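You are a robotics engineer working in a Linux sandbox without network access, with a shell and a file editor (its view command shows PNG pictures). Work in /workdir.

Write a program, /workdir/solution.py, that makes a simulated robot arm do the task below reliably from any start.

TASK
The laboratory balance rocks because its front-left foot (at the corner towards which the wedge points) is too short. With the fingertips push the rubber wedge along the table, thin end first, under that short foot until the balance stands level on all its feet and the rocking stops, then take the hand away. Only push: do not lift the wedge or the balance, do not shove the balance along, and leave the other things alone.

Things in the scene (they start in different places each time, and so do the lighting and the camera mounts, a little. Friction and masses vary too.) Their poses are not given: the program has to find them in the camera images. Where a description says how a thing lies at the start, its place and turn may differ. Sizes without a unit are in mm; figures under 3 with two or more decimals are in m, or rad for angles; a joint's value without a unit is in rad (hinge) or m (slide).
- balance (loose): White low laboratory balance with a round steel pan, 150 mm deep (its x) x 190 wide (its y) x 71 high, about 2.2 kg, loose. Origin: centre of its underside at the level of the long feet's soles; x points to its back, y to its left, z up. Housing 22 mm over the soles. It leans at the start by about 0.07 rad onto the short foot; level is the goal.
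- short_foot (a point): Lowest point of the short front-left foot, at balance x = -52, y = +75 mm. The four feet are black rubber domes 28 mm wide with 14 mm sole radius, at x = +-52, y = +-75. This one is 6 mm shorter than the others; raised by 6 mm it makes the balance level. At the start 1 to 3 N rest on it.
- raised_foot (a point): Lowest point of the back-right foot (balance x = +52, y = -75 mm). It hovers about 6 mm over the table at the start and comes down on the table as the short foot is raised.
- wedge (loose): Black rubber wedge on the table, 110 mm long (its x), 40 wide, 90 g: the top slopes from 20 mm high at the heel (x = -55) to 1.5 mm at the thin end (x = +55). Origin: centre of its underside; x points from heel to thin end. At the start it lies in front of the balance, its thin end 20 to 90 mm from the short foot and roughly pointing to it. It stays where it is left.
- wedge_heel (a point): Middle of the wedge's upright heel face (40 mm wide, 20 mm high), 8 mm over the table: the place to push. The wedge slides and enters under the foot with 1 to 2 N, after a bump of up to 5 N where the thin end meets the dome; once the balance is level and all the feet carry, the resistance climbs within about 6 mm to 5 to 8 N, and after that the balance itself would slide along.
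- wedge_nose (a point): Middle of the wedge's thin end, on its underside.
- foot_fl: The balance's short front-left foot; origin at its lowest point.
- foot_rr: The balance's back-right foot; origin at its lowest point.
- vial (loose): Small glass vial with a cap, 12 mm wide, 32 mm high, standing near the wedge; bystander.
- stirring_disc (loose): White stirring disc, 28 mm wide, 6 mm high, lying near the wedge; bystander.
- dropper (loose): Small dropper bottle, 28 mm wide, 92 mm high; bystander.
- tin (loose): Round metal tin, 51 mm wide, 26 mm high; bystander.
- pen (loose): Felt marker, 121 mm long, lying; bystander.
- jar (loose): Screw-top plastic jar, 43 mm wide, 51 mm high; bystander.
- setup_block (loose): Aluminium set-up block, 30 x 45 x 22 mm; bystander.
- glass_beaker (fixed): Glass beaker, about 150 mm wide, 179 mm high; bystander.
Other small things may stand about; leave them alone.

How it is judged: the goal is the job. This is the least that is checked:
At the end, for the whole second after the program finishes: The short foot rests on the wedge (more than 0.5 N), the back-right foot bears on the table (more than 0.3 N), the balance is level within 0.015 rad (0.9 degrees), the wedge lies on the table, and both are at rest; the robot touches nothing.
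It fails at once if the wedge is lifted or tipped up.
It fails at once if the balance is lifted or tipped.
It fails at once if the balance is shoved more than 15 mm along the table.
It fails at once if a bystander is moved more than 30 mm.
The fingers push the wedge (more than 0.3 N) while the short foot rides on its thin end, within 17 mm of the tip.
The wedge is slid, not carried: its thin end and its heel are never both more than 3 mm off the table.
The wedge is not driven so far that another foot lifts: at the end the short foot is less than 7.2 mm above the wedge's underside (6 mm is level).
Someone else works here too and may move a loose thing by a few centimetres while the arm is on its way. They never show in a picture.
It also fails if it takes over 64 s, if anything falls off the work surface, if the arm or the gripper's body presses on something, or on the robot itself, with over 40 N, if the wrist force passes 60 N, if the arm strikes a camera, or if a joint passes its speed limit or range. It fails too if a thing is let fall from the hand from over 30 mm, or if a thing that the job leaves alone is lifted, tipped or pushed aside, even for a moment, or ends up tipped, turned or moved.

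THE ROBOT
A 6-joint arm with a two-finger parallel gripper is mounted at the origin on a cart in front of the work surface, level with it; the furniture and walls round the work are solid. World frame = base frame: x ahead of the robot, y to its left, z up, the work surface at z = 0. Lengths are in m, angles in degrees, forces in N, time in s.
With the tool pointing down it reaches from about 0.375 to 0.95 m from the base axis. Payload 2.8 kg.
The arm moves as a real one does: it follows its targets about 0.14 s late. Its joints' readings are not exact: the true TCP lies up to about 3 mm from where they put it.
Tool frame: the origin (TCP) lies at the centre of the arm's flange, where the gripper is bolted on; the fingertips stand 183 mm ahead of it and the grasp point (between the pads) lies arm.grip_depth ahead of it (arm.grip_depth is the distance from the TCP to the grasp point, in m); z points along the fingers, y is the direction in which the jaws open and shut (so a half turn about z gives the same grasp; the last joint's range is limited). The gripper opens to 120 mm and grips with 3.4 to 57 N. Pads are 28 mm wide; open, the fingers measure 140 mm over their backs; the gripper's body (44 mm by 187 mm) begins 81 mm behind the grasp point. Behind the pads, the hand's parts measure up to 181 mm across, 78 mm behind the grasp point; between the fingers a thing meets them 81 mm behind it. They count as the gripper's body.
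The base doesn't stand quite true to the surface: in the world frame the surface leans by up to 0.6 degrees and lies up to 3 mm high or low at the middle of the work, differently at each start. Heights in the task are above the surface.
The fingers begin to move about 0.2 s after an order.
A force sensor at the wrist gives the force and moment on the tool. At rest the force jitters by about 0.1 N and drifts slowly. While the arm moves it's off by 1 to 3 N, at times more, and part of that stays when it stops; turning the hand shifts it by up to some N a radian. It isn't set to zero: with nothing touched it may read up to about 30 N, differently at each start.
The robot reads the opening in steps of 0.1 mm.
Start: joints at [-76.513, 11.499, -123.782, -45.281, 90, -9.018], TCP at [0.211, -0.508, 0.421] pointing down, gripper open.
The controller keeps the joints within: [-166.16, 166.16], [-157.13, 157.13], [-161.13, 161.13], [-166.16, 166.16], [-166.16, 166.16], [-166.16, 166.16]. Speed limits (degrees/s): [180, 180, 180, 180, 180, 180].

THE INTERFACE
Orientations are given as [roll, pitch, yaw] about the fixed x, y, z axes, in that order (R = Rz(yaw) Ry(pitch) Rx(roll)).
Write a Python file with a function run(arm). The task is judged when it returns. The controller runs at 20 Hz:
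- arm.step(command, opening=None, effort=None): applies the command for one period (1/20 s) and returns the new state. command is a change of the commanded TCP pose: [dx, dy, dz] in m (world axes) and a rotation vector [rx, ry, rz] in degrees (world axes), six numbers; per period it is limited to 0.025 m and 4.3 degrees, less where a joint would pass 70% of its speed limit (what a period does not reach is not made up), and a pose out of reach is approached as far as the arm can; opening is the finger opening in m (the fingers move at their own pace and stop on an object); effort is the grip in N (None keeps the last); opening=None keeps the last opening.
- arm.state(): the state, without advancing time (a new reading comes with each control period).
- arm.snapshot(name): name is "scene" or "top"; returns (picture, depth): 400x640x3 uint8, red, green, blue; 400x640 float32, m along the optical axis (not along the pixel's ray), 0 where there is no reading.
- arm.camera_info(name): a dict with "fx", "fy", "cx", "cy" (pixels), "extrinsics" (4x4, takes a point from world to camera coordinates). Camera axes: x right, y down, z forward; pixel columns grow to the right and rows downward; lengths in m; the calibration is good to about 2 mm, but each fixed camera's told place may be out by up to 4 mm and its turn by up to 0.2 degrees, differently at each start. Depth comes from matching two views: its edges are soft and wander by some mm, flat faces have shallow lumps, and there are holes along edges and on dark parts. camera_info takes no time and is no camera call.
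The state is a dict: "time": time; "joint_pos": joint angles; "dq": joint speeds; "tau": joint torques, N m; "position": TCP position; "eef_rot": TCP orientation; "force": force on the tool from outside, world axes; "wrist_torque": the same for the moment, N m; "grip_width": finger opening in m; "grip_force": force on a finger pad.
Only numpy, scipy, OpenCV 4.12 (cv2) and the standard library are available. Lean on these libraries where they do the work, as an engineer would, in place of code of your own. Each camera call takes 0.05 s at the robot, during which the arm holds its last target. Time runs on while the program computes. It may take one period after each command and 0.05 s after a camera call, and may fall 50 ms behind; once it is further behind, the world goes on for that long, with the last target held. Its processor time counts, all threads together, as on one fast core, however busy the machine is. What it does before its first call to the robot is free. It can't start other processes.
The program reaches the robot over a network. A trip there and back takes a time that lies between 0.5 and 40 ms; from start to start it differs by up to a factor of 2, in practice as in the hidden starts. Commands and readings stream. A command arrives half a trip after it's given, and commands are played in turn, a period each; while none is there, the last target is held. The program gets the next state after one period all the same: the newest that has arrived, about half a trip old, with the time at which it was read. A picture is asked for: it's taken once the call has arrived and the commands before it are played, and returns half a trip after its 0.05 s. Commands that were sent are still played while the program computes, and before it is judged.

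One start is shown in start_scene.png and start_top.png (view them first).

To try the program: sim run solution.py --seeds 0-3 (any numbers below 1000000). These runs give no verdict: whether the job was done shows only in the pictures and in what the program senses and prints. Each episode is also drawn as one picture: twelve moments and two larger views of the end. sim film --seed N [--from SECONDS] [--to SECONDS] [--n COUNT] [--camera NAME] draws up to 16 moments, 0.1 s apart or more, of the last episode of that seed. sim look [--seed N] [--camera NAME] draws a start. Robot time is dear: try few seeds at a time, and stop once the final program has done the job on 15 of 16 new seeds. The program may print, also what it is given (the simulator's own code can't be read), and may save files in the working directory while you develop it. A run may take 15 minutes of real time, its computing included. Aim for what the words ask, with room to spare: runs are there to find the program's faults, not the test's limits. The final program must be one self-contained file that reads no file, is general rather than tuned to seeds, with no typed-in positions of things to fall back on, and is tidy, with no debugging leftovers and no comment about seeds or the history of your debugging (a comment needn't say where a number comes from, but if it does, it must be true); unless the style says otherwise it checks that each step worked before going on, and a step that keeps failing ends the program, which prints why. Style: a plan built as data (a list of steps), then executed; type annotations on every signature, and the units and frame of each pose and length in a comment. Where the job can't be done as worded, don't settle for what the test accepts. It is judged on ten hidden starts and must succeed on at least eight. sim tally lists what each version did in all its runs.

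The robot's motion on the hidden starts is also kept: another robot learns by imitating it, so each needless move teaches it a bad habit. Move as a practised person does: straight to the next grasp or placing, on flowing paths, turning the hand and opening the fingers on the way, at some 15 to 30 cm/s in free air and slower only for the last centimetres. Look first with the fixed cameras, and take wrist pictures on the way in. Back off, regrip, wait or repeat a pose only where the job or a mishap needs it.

View /workdir/start_scene.png

View /workdir/start_top.png

```bash
cd /workdir; ls -la; sim --help; sim run --help; sim look --help; sim film --help; python3 -V; nproc
```

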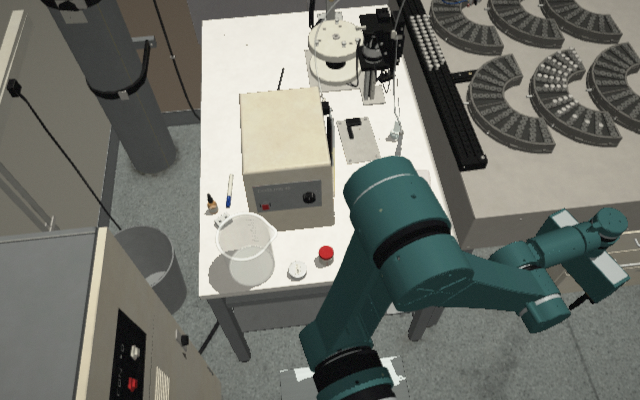

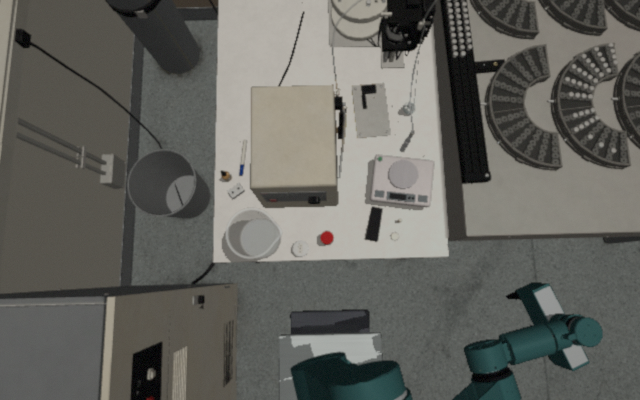

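```text
total 736
drwxr-xr-x  3 agent agent   4096 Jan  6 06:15 .
drwxr-xr-x 23 root  root    4096 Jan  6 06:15 ..
drwxr-xr-x  2 agent agent   4096 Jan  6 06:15 pics
-rw-r--r--  1 agent agent 386422 Jan  1  1970 start_scene.png
-rw-r--r--  1 agent agent 349714 Jan  1  1970 start_top.png
usage: sim [-h] {run,look,film,tally} ...

positional arguments:
  {run,look,film,tally}

options:
  -h, --help            show this help message and exit
usage: sim run [-h] [--seeds SEEDS] [--film] program

positional arguments:
  program

options:
  -h, --help     show this help message and exit
  --seeds SEEDS
  --film
usage: sim look [-h] [--seed SEED] [--camera CAMERA]

options:
  -h, --help       show this help message and exit
  --seed SEED
  --camera CAMERA
usage: sim film [-h] [--seed SEED] [--from START] [--to STOP] [--n N]
                [--camera CAMERA]

options:
  -h, --help       show this help message and exit
  --seed SEED
  --from START
  --to STOP
  --n N
  --camera CAMERA
Python 3.13.15
4
```

```bash
cd /workdir; mkdir -p data; cat > grab.py <<'E'
import numpy as np, pickle, time, os
def run(arm):
    d={'state':arm.state()}
    for n in ('top','scene'):
        d[n]=[arm.snapshot(n) for _ in range(3)]
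        d[n+'_info']=arm.camera_info(n)
    d['gd']=arm.grip_depth
    k=len(os.listdir('data'))
    pickle.dump(d,open(f'data/g{k:02d}.pkl','wb'))
    print(k,d['state'],d['top_info'],d['scene_info'],d['gd'],[a for a in dir(arm) if a[0]!='_'])
E
sim run grab.py --seeds 0-0; ls data pics; sim tally
```

```text
seed 0: ran (1.79 s, 0.05 s of it while the program computed)
  peaks (forces smoothed over 0.04 s; joint_speed as a share of its limit): {'wrist_N': 0.25, 'joint_speed': 0.0}
  printed:
    0 {'time': 0.0, 'joint_pos': array([ -76.51273833,   11.51374832, -124.160062  ,  -45.01544039,
             89.99931037,   -9.01869511]), 'dq': array([ 0.01422262,  0.01032898, -0.14667873,  0.05988256, -0.05746855,
           -0.01431871]), 'tau': array([-6.08437388e-02, -4.12265461e+01,  1.53246209e+01, -3.81728674e+00,
           -3.49137098e-03,  6.83517921e-03]), 'position': array([ 0.2099884 , -0.50580287,  0.41712072]), 'eef_rot': array([-179.89747275,    0.65033841,  -67.49345738]), 'force': array([  3.47132061,   6.62554722, -11.09483574]), 'wrist_torque': array([ 0.20946705, -0.01334673,  0.05805852]), 'grip_force': 0.0, 'grip_width': 0.120098} {'fx': 434.12459955632363, 'fy': 434.12459955632363, 'cx': 327.1573448745564, 'cy': 195.8392954846732, 'extrinsics': array([[ 0.00401551, -0.99998696, -0.00315372,  0.01223362],
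           [-0.98404785, -0.00339054, -0.17787167,  0.60043925],
           [ 0.17785866,  0.00381766, -0.98404864,  1.3269171 ],
           [ 0.        ,  0.        ,  0.        ,  1.        ]])} {'fx': 515.3485340384572, 'fy': 515.3485340384572, 'cx': 323.35974507970275, 'cy': 208.04381144392417, 'extrinsics': array([[-0.13269153, -0.99089939, -0.02261305,  0.06197685],
           [-0.84079641,  0.12461349, -0.52681389,  0.50331996],
           [ 0.52483746, -0.05089077, -0.84967981,  1.24618322],
           [ 0.        ,  0.        ,  0.        ,  1.        ]])} 0.1712 ['PlanningError', 'camera_info', 'grip_depth', 'snapshot', 'state', 'step']
1 run
data:
g00.pkl

pics:
version 1, grab.py: 1 runs, on seeds 0; peak wrist force 0 N, highest fall 0 mm, largest shift of a thing to be left alone 0 mm
The program as it stands hasn't run.
```

```bash
cd /workdir; sim run grab.py --seeds 1-7 | grep -v '^  ' ; ls pics; cat > v.py <<'E'
import pickle,numpy as np,cv2,glob
rows=[]
for f in sorted(glob.glob('data/g*.pkl')):
    d=pickle.load(open(f,'rb'))
    im,z=d['top'][0]; I=d['top_info']; T=np.linalg.inv(I['extrinsics'])
    v,u=np.mgrid[:400,:640]
    P=np.stack([(u-I['cx'])/I['fx']*z,(v-I['cy'])/I['fy']*z,z],-1)@T[:3,:3].T+T[:3,3]
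    h=np.clip((P[...,2]+.01)/.1,0,1); c=cv2.applyColorMap((h*255).astype(np.uint8),cv2.COLORMAP_TURBO); c[z==0]=0
    sl=np.s_[130:280,330:480]
    rows.append(np.vstack([cv2.resize(x[sl],None,fx=3,fy=3,interpolation=cv2.INTER_NEAREST) for x in (im[...,::-1],c)]))
    print(T[:3,3],np.linalg.inv(d['scene_info']['extrinsics'])[:3,3],I['fx'])
cv2.imwrite('a.png',np.hstack(rows[:4]));cv2.imwrite('b.png',np.hstack(rows[4:8]))
cv2.imwrite('c.png',np.vstack([np.hstack([pickle.load(open(f'data/g{i+j:02d}.pkl','rb'))['scene'][0][0][...,::-1] for j in range(3)]) for i in (1,4)]))
E
python3 v.py
```

View /workdir/a.png

View /workdir/b.png

View /workdir/c.png

```text
seed 1: ran (1.85 s, 0.13 s of it while the program computed)
seed 2: ran (1.86 s, 0.13 s of it while the program computed)
seed 3: ran (1.72 s)
seed 4: ran (1.68 s)
seed 5: ran (1.75 s)
seed 6: ran (1.77 s, 0.05 s of it while the program computed)
seed 7: ran (1.69 s)
7 run
[0.35480813 0.00920355 1.41259068] [-0.22263022  0.06211158  1.32541415] 434.12459955632363
[0.36847028 0.00639109 1.40867142] [-0.19653945  0.08801634  1.33321027] 434.12459955632363
[ 0.33881036 -0.01089054  1.43245982] [-0.22922999  0.05833402  1.33120056] 434.12459955632363
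[ 0.34265376 -0.00560564  1.42409223] [-0.23120267  0.07496589  1.32666232] 434.12459955632363
[0.36685368 0.00659801 1.40869704] [-0.20334227  0.09259874  1.3541917 ] 434.12459955632363
[ 0.33265188 -0.00765273  1.43296955] [-0.21666802  0.08450277  1.32438446] 434.12459955632363
[ 0.35128019 -0.01705527  1.43740232] [-0.19596549  0.09332404  1.35607941] 434.12459955632363
[0.35206034 0.00420713 1.4034817 ] [-0.24243714  0.06378946  1.31851588] 434.12459955632363
```

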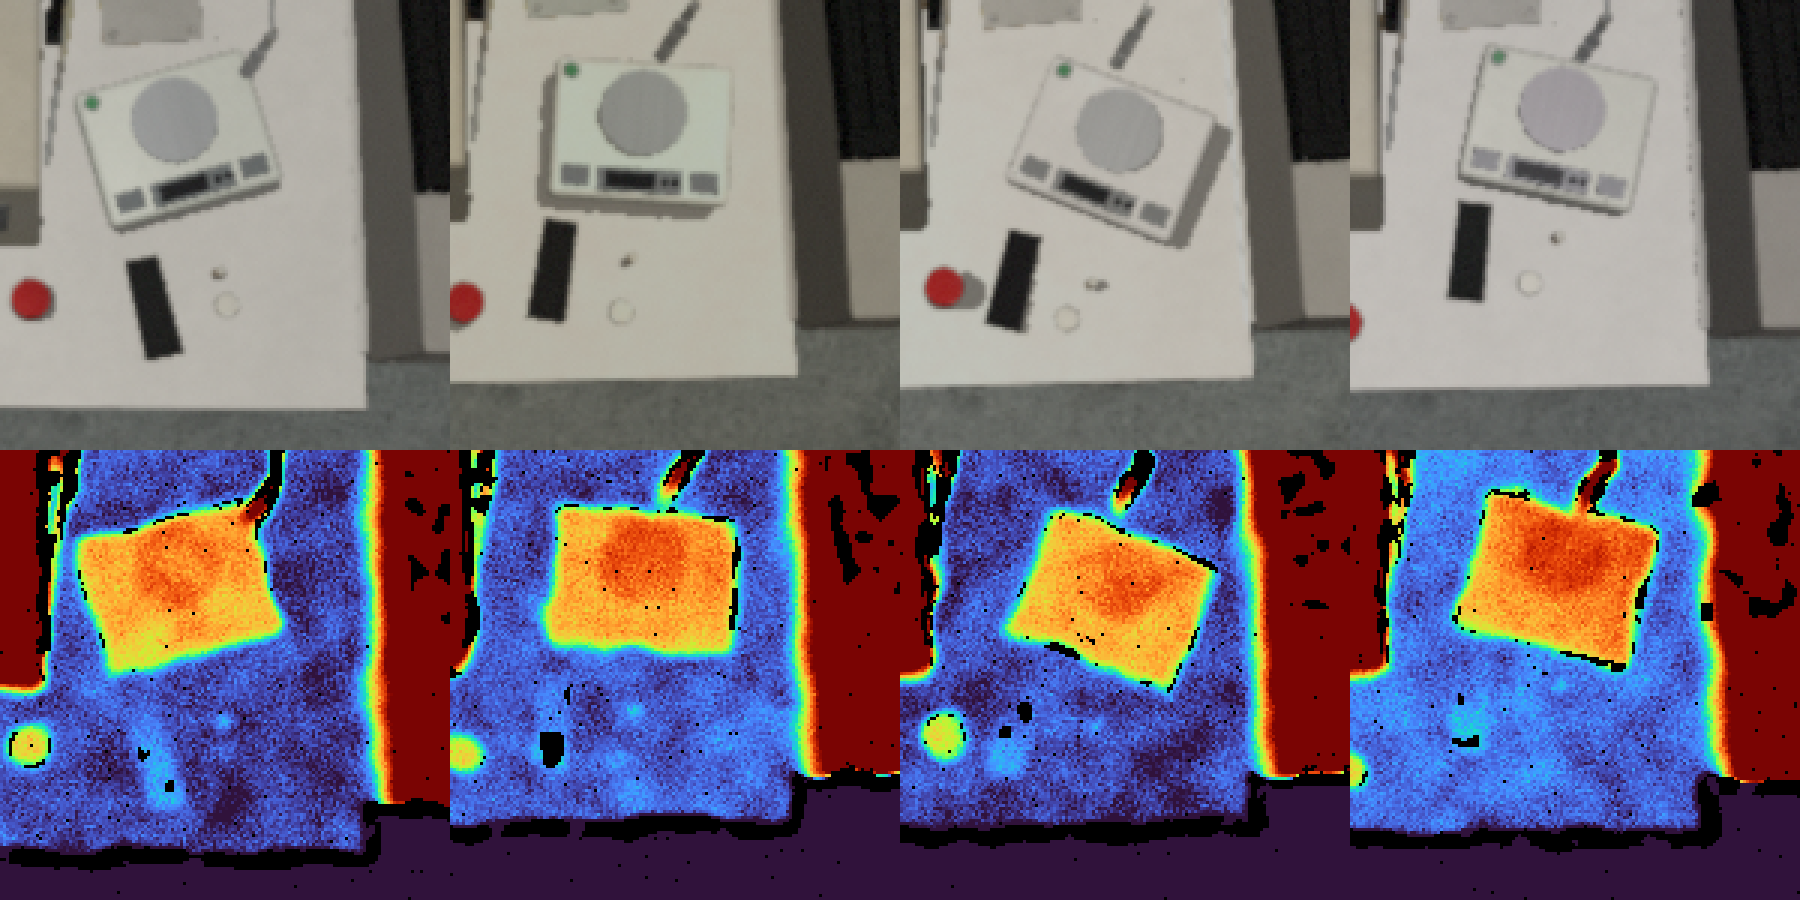

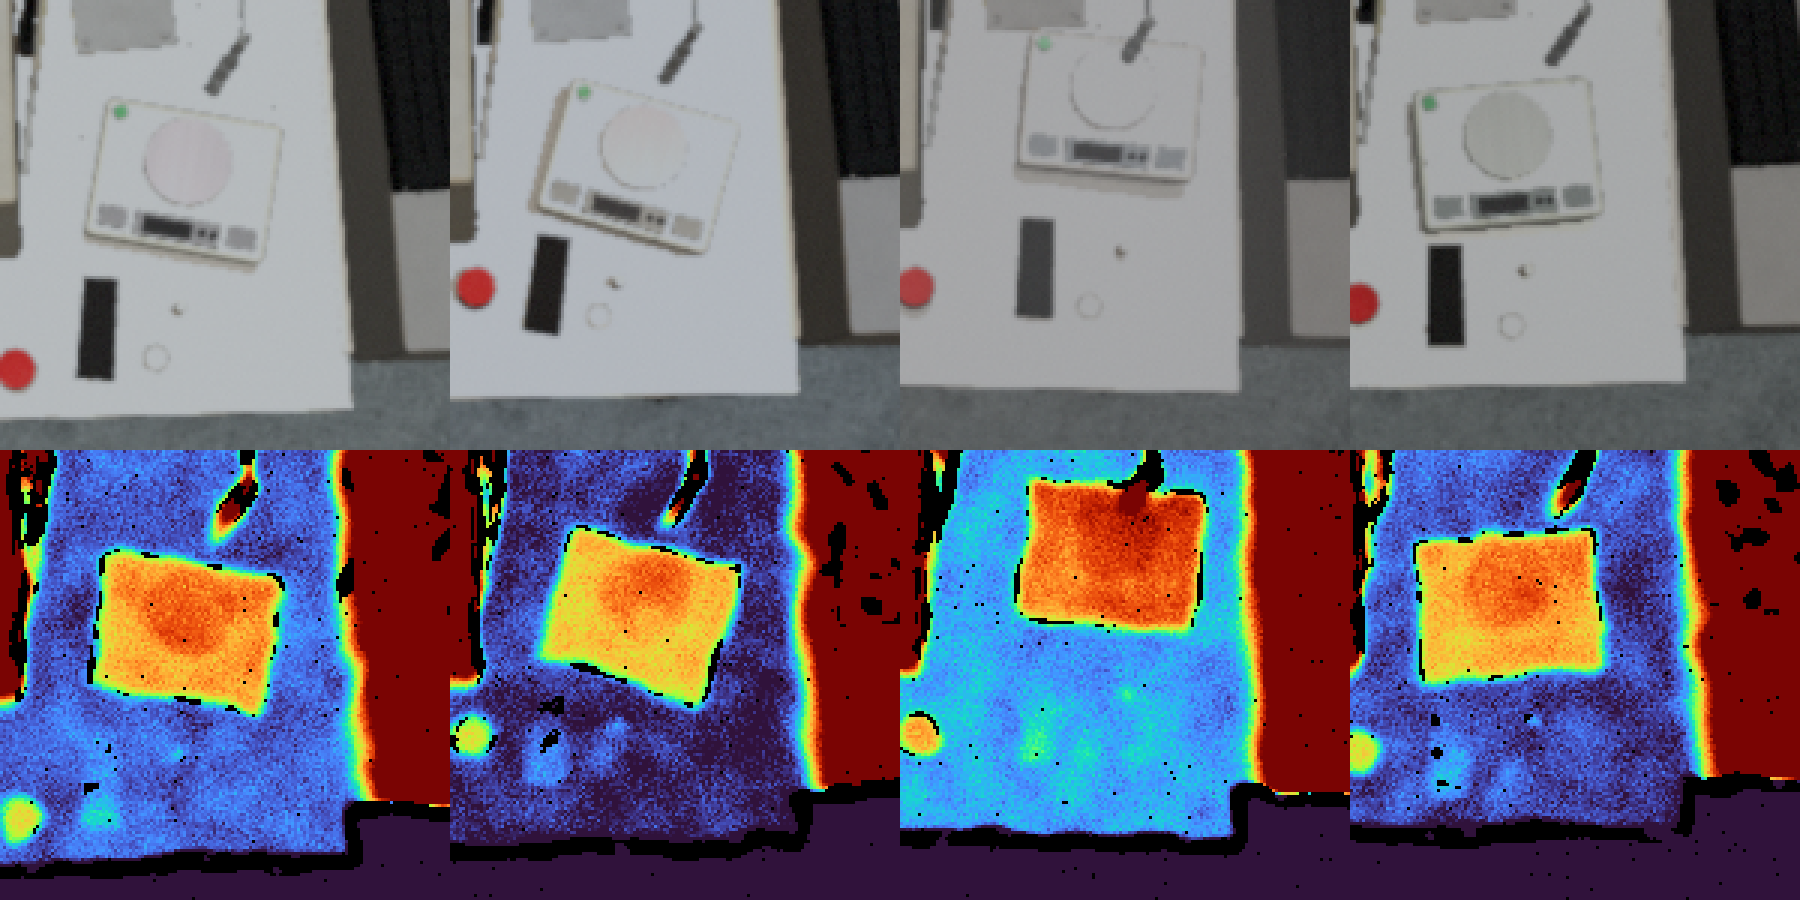

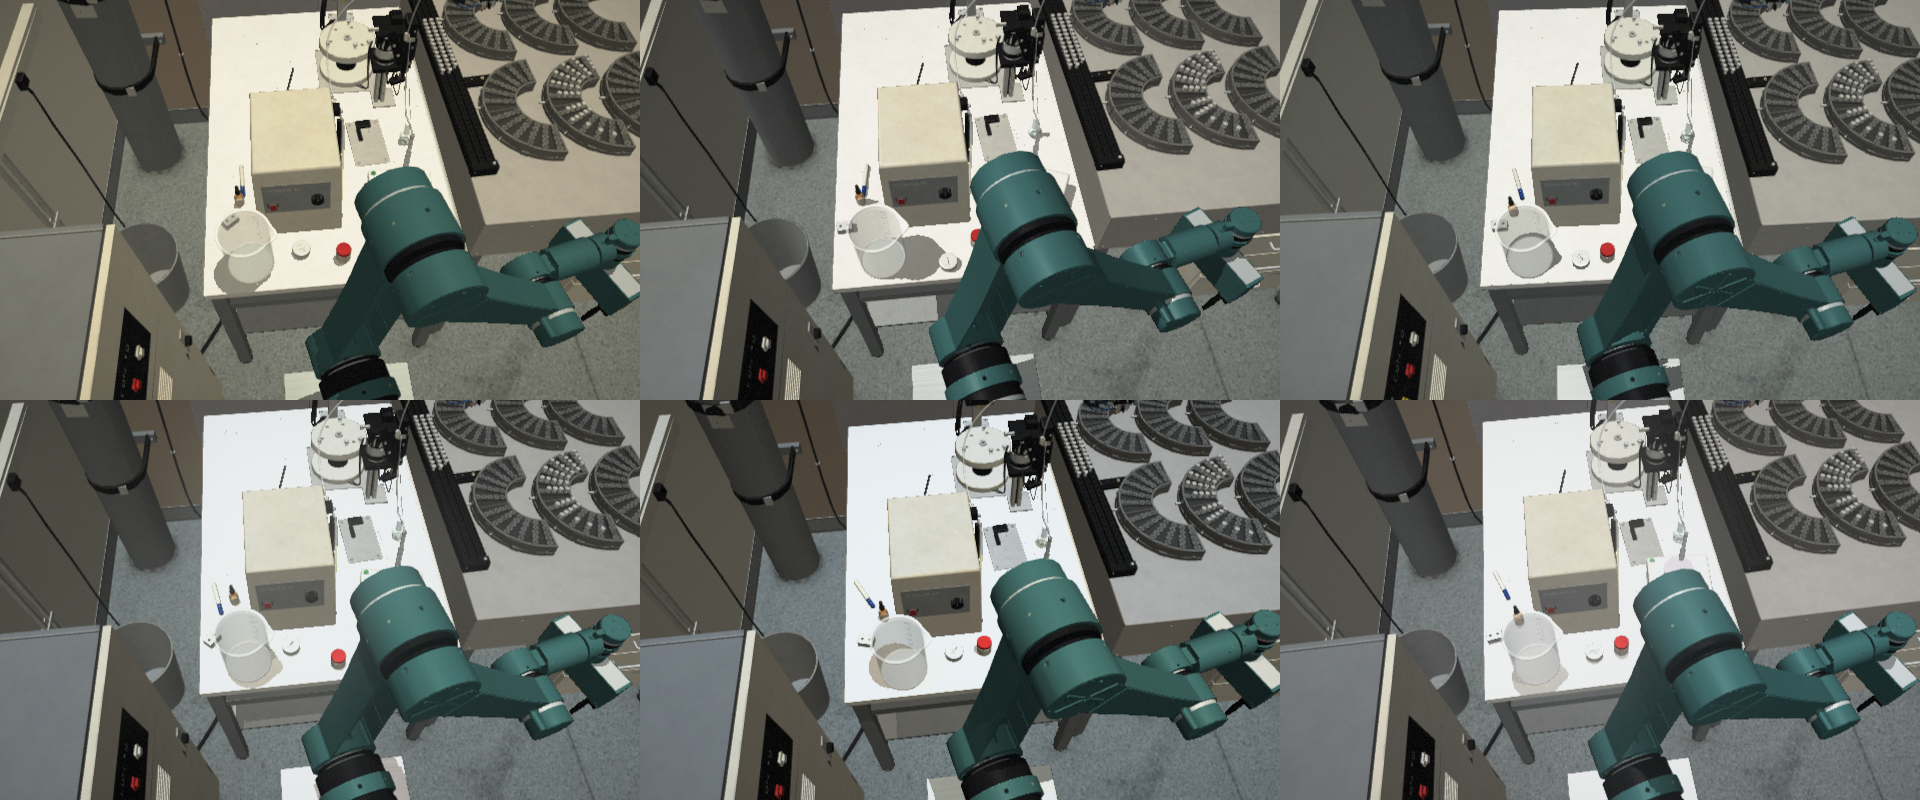

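```bash
cd /workdir; cat > v2.py <<'E'
import pickle,numpy as np,cv2,glob
def ortho(im,I,z,x0,x1,y0,y1,s):
    X,Y=np.meshgrid(np.arange(x1,x0,-s),np.arange(y1,y0,-s),indexing='ij')
    P=np.stack([X,Y,np.full_like(X,z)],-1)@I['extrinsics'][:3,:3].T+I['extrinsics'][:3,3]
    return cv2.remap(im,(P[...,0]/P[...,2]*I['fx']+I['cx']).astype('f4'),(P[...,1]/P[...,2]*I['fy']+I['cy']).astype('f4'),cv2.INTER_CUBIC)
if __name__=='__main__':
  o=[]
  for f in sorted(glob.glob('data/g*.pkl')):
    d=pickle.load(open(f,'rb'))
    im,z=d['top'][0]; I=d['top_info']; T=np.linalg.inv(I['extrinsics'])
    v,u=np.mgrid[:400,:640]
    P=np.stack([(u-I['cx'])/I['fx']*z,(v-I['cy'])/I['fy']*z,z],-1)@T[:3,:3].T+T[:3,3]
    m=(abs(P[...,2])<.025)&(z>0)&(P[...,0]>.4)&(P[...,0]<1.2)&(abs(P[...,1])<.35)
    A=np.c_[P[m][:,:2]-[.5,-.15],np.ones(m.sum())]; c=np.linalg.lstsq(A,P[m][:,2],rcond=None)[0]
    box=P[(abs(P[...,0]-.7)<.08)&(abs(P[...,1]-.1)<.06)&(z>0)][:,2]
    print(c,np.median(box),np.std(d['top'][0][1][m]-d['top'][1][1][m]),np.std(d['top'][0][0][m].astype(float)-d['top'][1][0][m]))
    o.append(ortho(im,I,0.065,.33,.85,-.42,.05,.001)[...,::-1])
  cv2.imwrite('a.png',np.vstack([np.hstack(o[:4]),np.hstack(o[4:8])]))
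E
python3 v2.py; sim look --seed 0 --camera xx; sim film --seed 0 --n 2; ls pics
```

View /workdir/a.png

```text
[-0.00082282  0.00473924 -0.00040003] 0.30649589736530325 0.17107068 0.9867210536330636
[-0.00977643  0.00057903  0.00288445] 0.3058372133921452 0.17310652 1.0034454281815743
[ 0.00153498  0.00767534 -0.00031997] 0.30721285514030006 0.16626373 0.9729743264439592
[6.87076686e-03 1.64376472e-05 5.06507622e-03] 0.310242843946162 0.15788639 0.9779296187227319
[-0.00781478 -0.00443468  0.00352153] 0.3059441959990916 0.15132351 0.9455742743235596
[-0.00087546  0.0059434  -0.00339889] 0.3014037440185864 0.16760927 0.9495557201632865
[-0.00644373 -0.00214089  0.01345597] 0.3164516125718413 0.13848296 0.9866204011709275
[0.00750341 0.00873415 0.00034846] 0.3096839134777172 0.15094975 1.0580663967685404
picture: /workdir/pics/part_0_0.png
part_0_0.png
refused: cameras: scene, top
```

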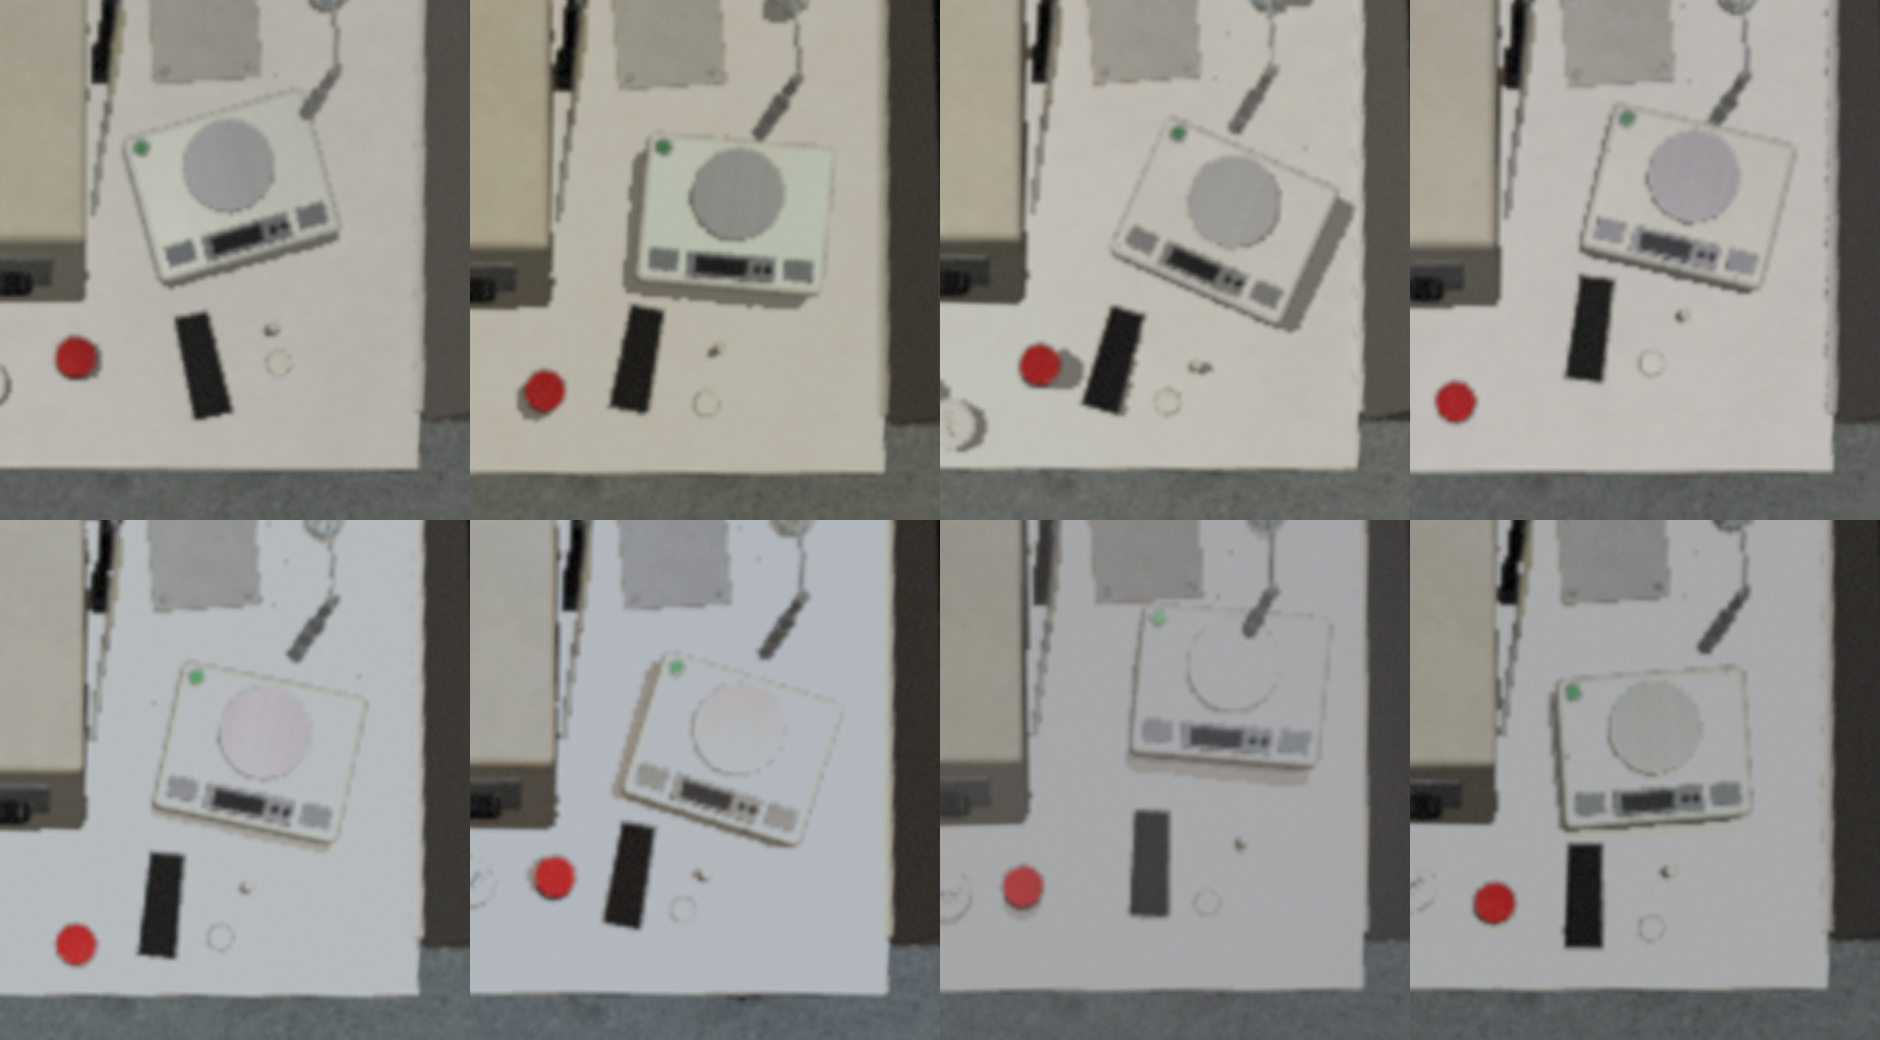

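```bash
cd /workdir; cat > v3.py <<'E'
import pickle,numpy as np,cv2,glob
from scipy.spatial.transform import Rotation as Ro
from scipy import optimize, ndimage as ni
def proj(I,P):
    P=P@I['extrinsics'][:3,:3].T+I['extrinsics'][:3,3]
    return np.stack([P[...,0]/P[...,2]*I['fx']+I['cx'],P[...,1]/P[...,2]*I['fy']+I['cy']],-1)
ax=np.array([-52,-75,0.]);ax/=np.linalg.norm(ax)
Rt=Ro.from_rotvec(ax*.0702).as_matrix(); print(Rt@[-.052,.075,.006])
def world(p,B): return (B@Rt.T)@Ro.from_euler('z',p[2]).as_matrix().T+[p[0],p[1],0]
def cloud(z,I):
    T=np.linalg.inv(I['extrinsics']);v,u=np.mgrid[:400,:640]
    return np.stack([(u-I['cx'])/I['fx']*z,(v-I['cy'])/I['fy']*z,z],-1)@T[:3,:3].T+T[:3,3]
D=[pickle.load(open(f,'rb')) for f in sorted(glob.glob('data/g*.pkl'))]
X,Y=np.meshgrid(np.arange(.1,-.1001,-.001),np.arange(.12,-.1201,-.001),indexing='ij')
H=.065
B=np.stack([X,Y,X*0+H],-1)
def samp(im,I,p):
    uv=proj(I,world(p,B)).astype('f4'); return cv2.remap(im,uv[...,0],uv[...,1],cv2.INTER_CUBIC)
ps=[];hs=[]
for d in D:
    im,z=d['top'][0];I=d['top_info'];P=cloud(z,I)
    m=(abs(P[...,2])<.025)&(z>0)&(P[...,0]>.4)&(P[...,0]<1.2)&(abs(P[...,1])<.35)
    A=np.c_[P[m][:,:2],np.ones(m.sum())]; c=np.linalg.lstsq(A,P[m][:,2],rcond=None)[0]
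    h=P[...,2]-P[...,:2]@c[:2]-c[2]; h[z==0]=np.nan;hs.append(h.astype('f4'))
    m=ni.binary_opening((h>.04)&(h<.09),iterations=3); L,n=ni.label(m)
    for k in range(1,n+1):
        if (L==k).sum()>1500:
            r=cv2.minAreaRect((P[L==k][:,:2]*1000).astype('f4'))
            if abs(min(r[1])-150)<20 and abs(max(r[1])-190)<20:
                a=r[2] if r[1][0]<r[1][1] else r[2]-90; a=(a+90)%180-90
                print(r);ps.append(np.array([r[0][0]/1e3+.003,r[0][1]/1e3-.002,np.radians(a)]))
p0=np.array(ps)
G=[np.mean([x[0] for x in d['top']],0).astype('f4') for d in D]
M=(abs(X)<.07)&(abs(Y)<.09)&(np.hypot(X-.02,Y)>.055)
def nz(a): a=a[M].mean(-1);return (a-a.mean())/a.std()
for it in range(4):
    T=np.mean([samp(g,d['top_info'],p) for g,d,p in zip(G,D,ps)],0)
    ps=[optimize.least_squares(lambda q:nz(samp(g,d['top_info'],q))-nz(T),p,x_scale=[1,1,10],diff_step=None,jac=lambda q:np.stack([(nz(samp(g,d['top_info'],q+e))-nz(samp(g,d['top_info'],q-e)))/2/e.sum() for e in np.diag([.001,.001,.01])],1)).x for g,d,p in zip(G,D,ps)]
print(np.array(ps),np.array(ps)-p0)
pickle.dump((ps,T),open('data/T.pk','wb'))
hh=np.nanmean([samp(h,d['top_info'],p) for h,d,p in zip(hs,D,ps)],0)-(B@Rt.T)[...,2]+H
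print(np.round(hh[::10,::20]*1e3))
o=cv2.resize(np.clip((T-40)*1.6,0,255).astype('u1')[...,::-1],None,fx=5,fy=5,interpolation=cv2.INTER_CUBIC)
for k in range(0,241,20): cv2.line(o,(k*5+2,0),(k*5+2,1005),(255,0,0),1); cv2.putText(o,str(120-k),(k*5+4,12),0,.45,(0,0,255))
for k in range(0,201,20): cv2.line(o,(0,k*5+2),(1205,k*5+2),(255,0,0),1); cv2.putText(o,str(100-k),(0,k*5+16),0,.45,(0,0,255))
cv2.imwrite('a.png',o)
E
python3 v3.py
```

View /workdir/a.png

View /workdir/pics/part_0_0.png

```text
[-5.21728638e-02  7.51198522e-02 -9.63082211e-06]
((670.9282836914062, -185.15138244628906), (150.326416015625, 195.97264099121094), 15.115007400512695)
((641.6087646484375, -218.2812042236328), (196.24205017089844, 150.4276580810547), 84.2183609008789)
((633.5859375, -239.48524475097656), (186.77642822265625, 152.15322875976562), 65.84845733642578)
((659.7774658203125, -229.52783203125), (188.3817901611328, 156.1550750732422), 74.24609375)
((620.755859375, -213.81619262695312), (188.4696502685547, 149.3022003173828), 78.33419036865234)
((627.336181640625, -217.16078186035156), (190.2006072998047, 156.21951293945312), 73.5771713256836)
((687.7445068359375, -242.91029357910156), (190.5535125732422, 152.64248657226562), 84.3446044921875)
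((627.3517456054688, -199.17138671875), (152.64959716796875, 195.99534606933594), 3.437055826187134)
[[ 0.67408234 -0.18409853  0.27808051]
 [ 0.64391985 -0.22060224 -0.09456719]
 [ 0.63575936 -0.24155497 -0.4215578 ]
 [ 0.66086874 -0.23405201 -0.24937271]
 [ 0.62500822 -0.21578887 -0.21362962]
 [ 0.62851398 -0.21869776 -0.31611505]
 [ 0.69264411 -0.24591816 -0.09440223]
 [ 0.6309844  -0.19835655  0.06302351]] [[ 1.54058099e-04  3.05285696e-03  1.42738641e-02]
 [-6.88918079e-04 -3.21040339e-04  6.34144697e-03]
 [-8.26575207e-04 -6.97274057e-05 -3.38578343e-05]
 [-1.90872538e-03 -2.52417536e-03  2.55848233e-02]
 [ 1.25236007e-03  2.73191816e-05 -1.00228301e-02]
 [-1.82220341e-03  4.63019339e-04 -2.94826174e-02]
 [ 1.89960492e-03 -1.00786760e-03  4.30304622e-03]
 [ 6.32654126e-04  2.81483612e-03  3.03556822e-03]]
[[ -3.  -4.  -6.  -7.  -7.  -6.  -4.  -1. -11.  -2. -13. -10.  -3.]
 [ -3.  -3.  -4.  -4.  -1.  -8.  -6.  -8. -10. -10. -10. -12.  -3.]
 [ -2.  -3.  -4.  -2.  -1.  -1.  -5.  -5.  -3.  -9.  -6. -11.  -5.]
 [ -1.   5.  52.  32.  35.  27.  24. 117.  27.   9.  nan  -8.  -8.]
 [ -0.   9.  61.  61.  58.  61.  60.  65.  56.  57.  57.  -8.  -9.]
 [  5.  14.  61.  59.  60.  68.  66.  67.  59.  58.  56.  19.  -8.]
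 [  3.  nan  58.  60.  63.  68.  66.  65.  65.  59.  57.  -3.  -9.]
 [  1.  12.  56.  59.  66.  67.  65.  64.  68.  61.  59.  -2. -10.]
 [  1.   6.  57.  61.  68.  68.  66.  69.  65.  59.  59.  -0. -10.]
 [  1.   6.  60.  61.  66.  67.  69.  68.  64.  58.  59.  -0.  -8.]
 [  2.  13.  59.  62.  66.  69.  69.  67.  64.  57.  58.  -4.  -6.]
 [  4.  15.  61.  61.  62.  69.  67.  67.  60.  58.  57.  -3.  -6.]
 [  2.  17.  59.  60.  61.  65.  68.  65.  57.  60.  58.  -3.  -9.]
 [  4.  16.  60.  60.  61.  61.  63.  61.  59.  58.  58.  -2.  -7.]
 [  5.  24.  61.  59.  60.  59.  60.  60.  59.  57.  55.   2.  -4.]
 [  7.  26.  59.  60.  61.  61.  61.  62.  58.  60.  57.  -0.  -4.]
 [  7.  23.  59.  58.  60.  62.  62.  61.  60.  60.  56.   2.  -3.]
 [  8.  18.  57.  56.  57.  57.  55.  56.  55.  54.  55.   2.  -2.]
 [ 11.  15.  36.  31.  34.  21.  24.  27.  24.  28.  24.  -0.  -0.]
 [ 11.  10.   8.   9.   7.   6.   5.   4.   2.   2.   2.  -0.  -3.]
 [ 11.   7.   5.   6.   4.   4.   4.   1.   3.   2.   0.  -1.  -4.]]
/workdir/v3.py:41: RuntimeWarning: Mean of empty slice
  hh=np.nanmean([samp(h,d['top_info'],p) for h,d,p in zip(hs,D,ps)],0)-(B@Rt.T)[...,2]+H
```

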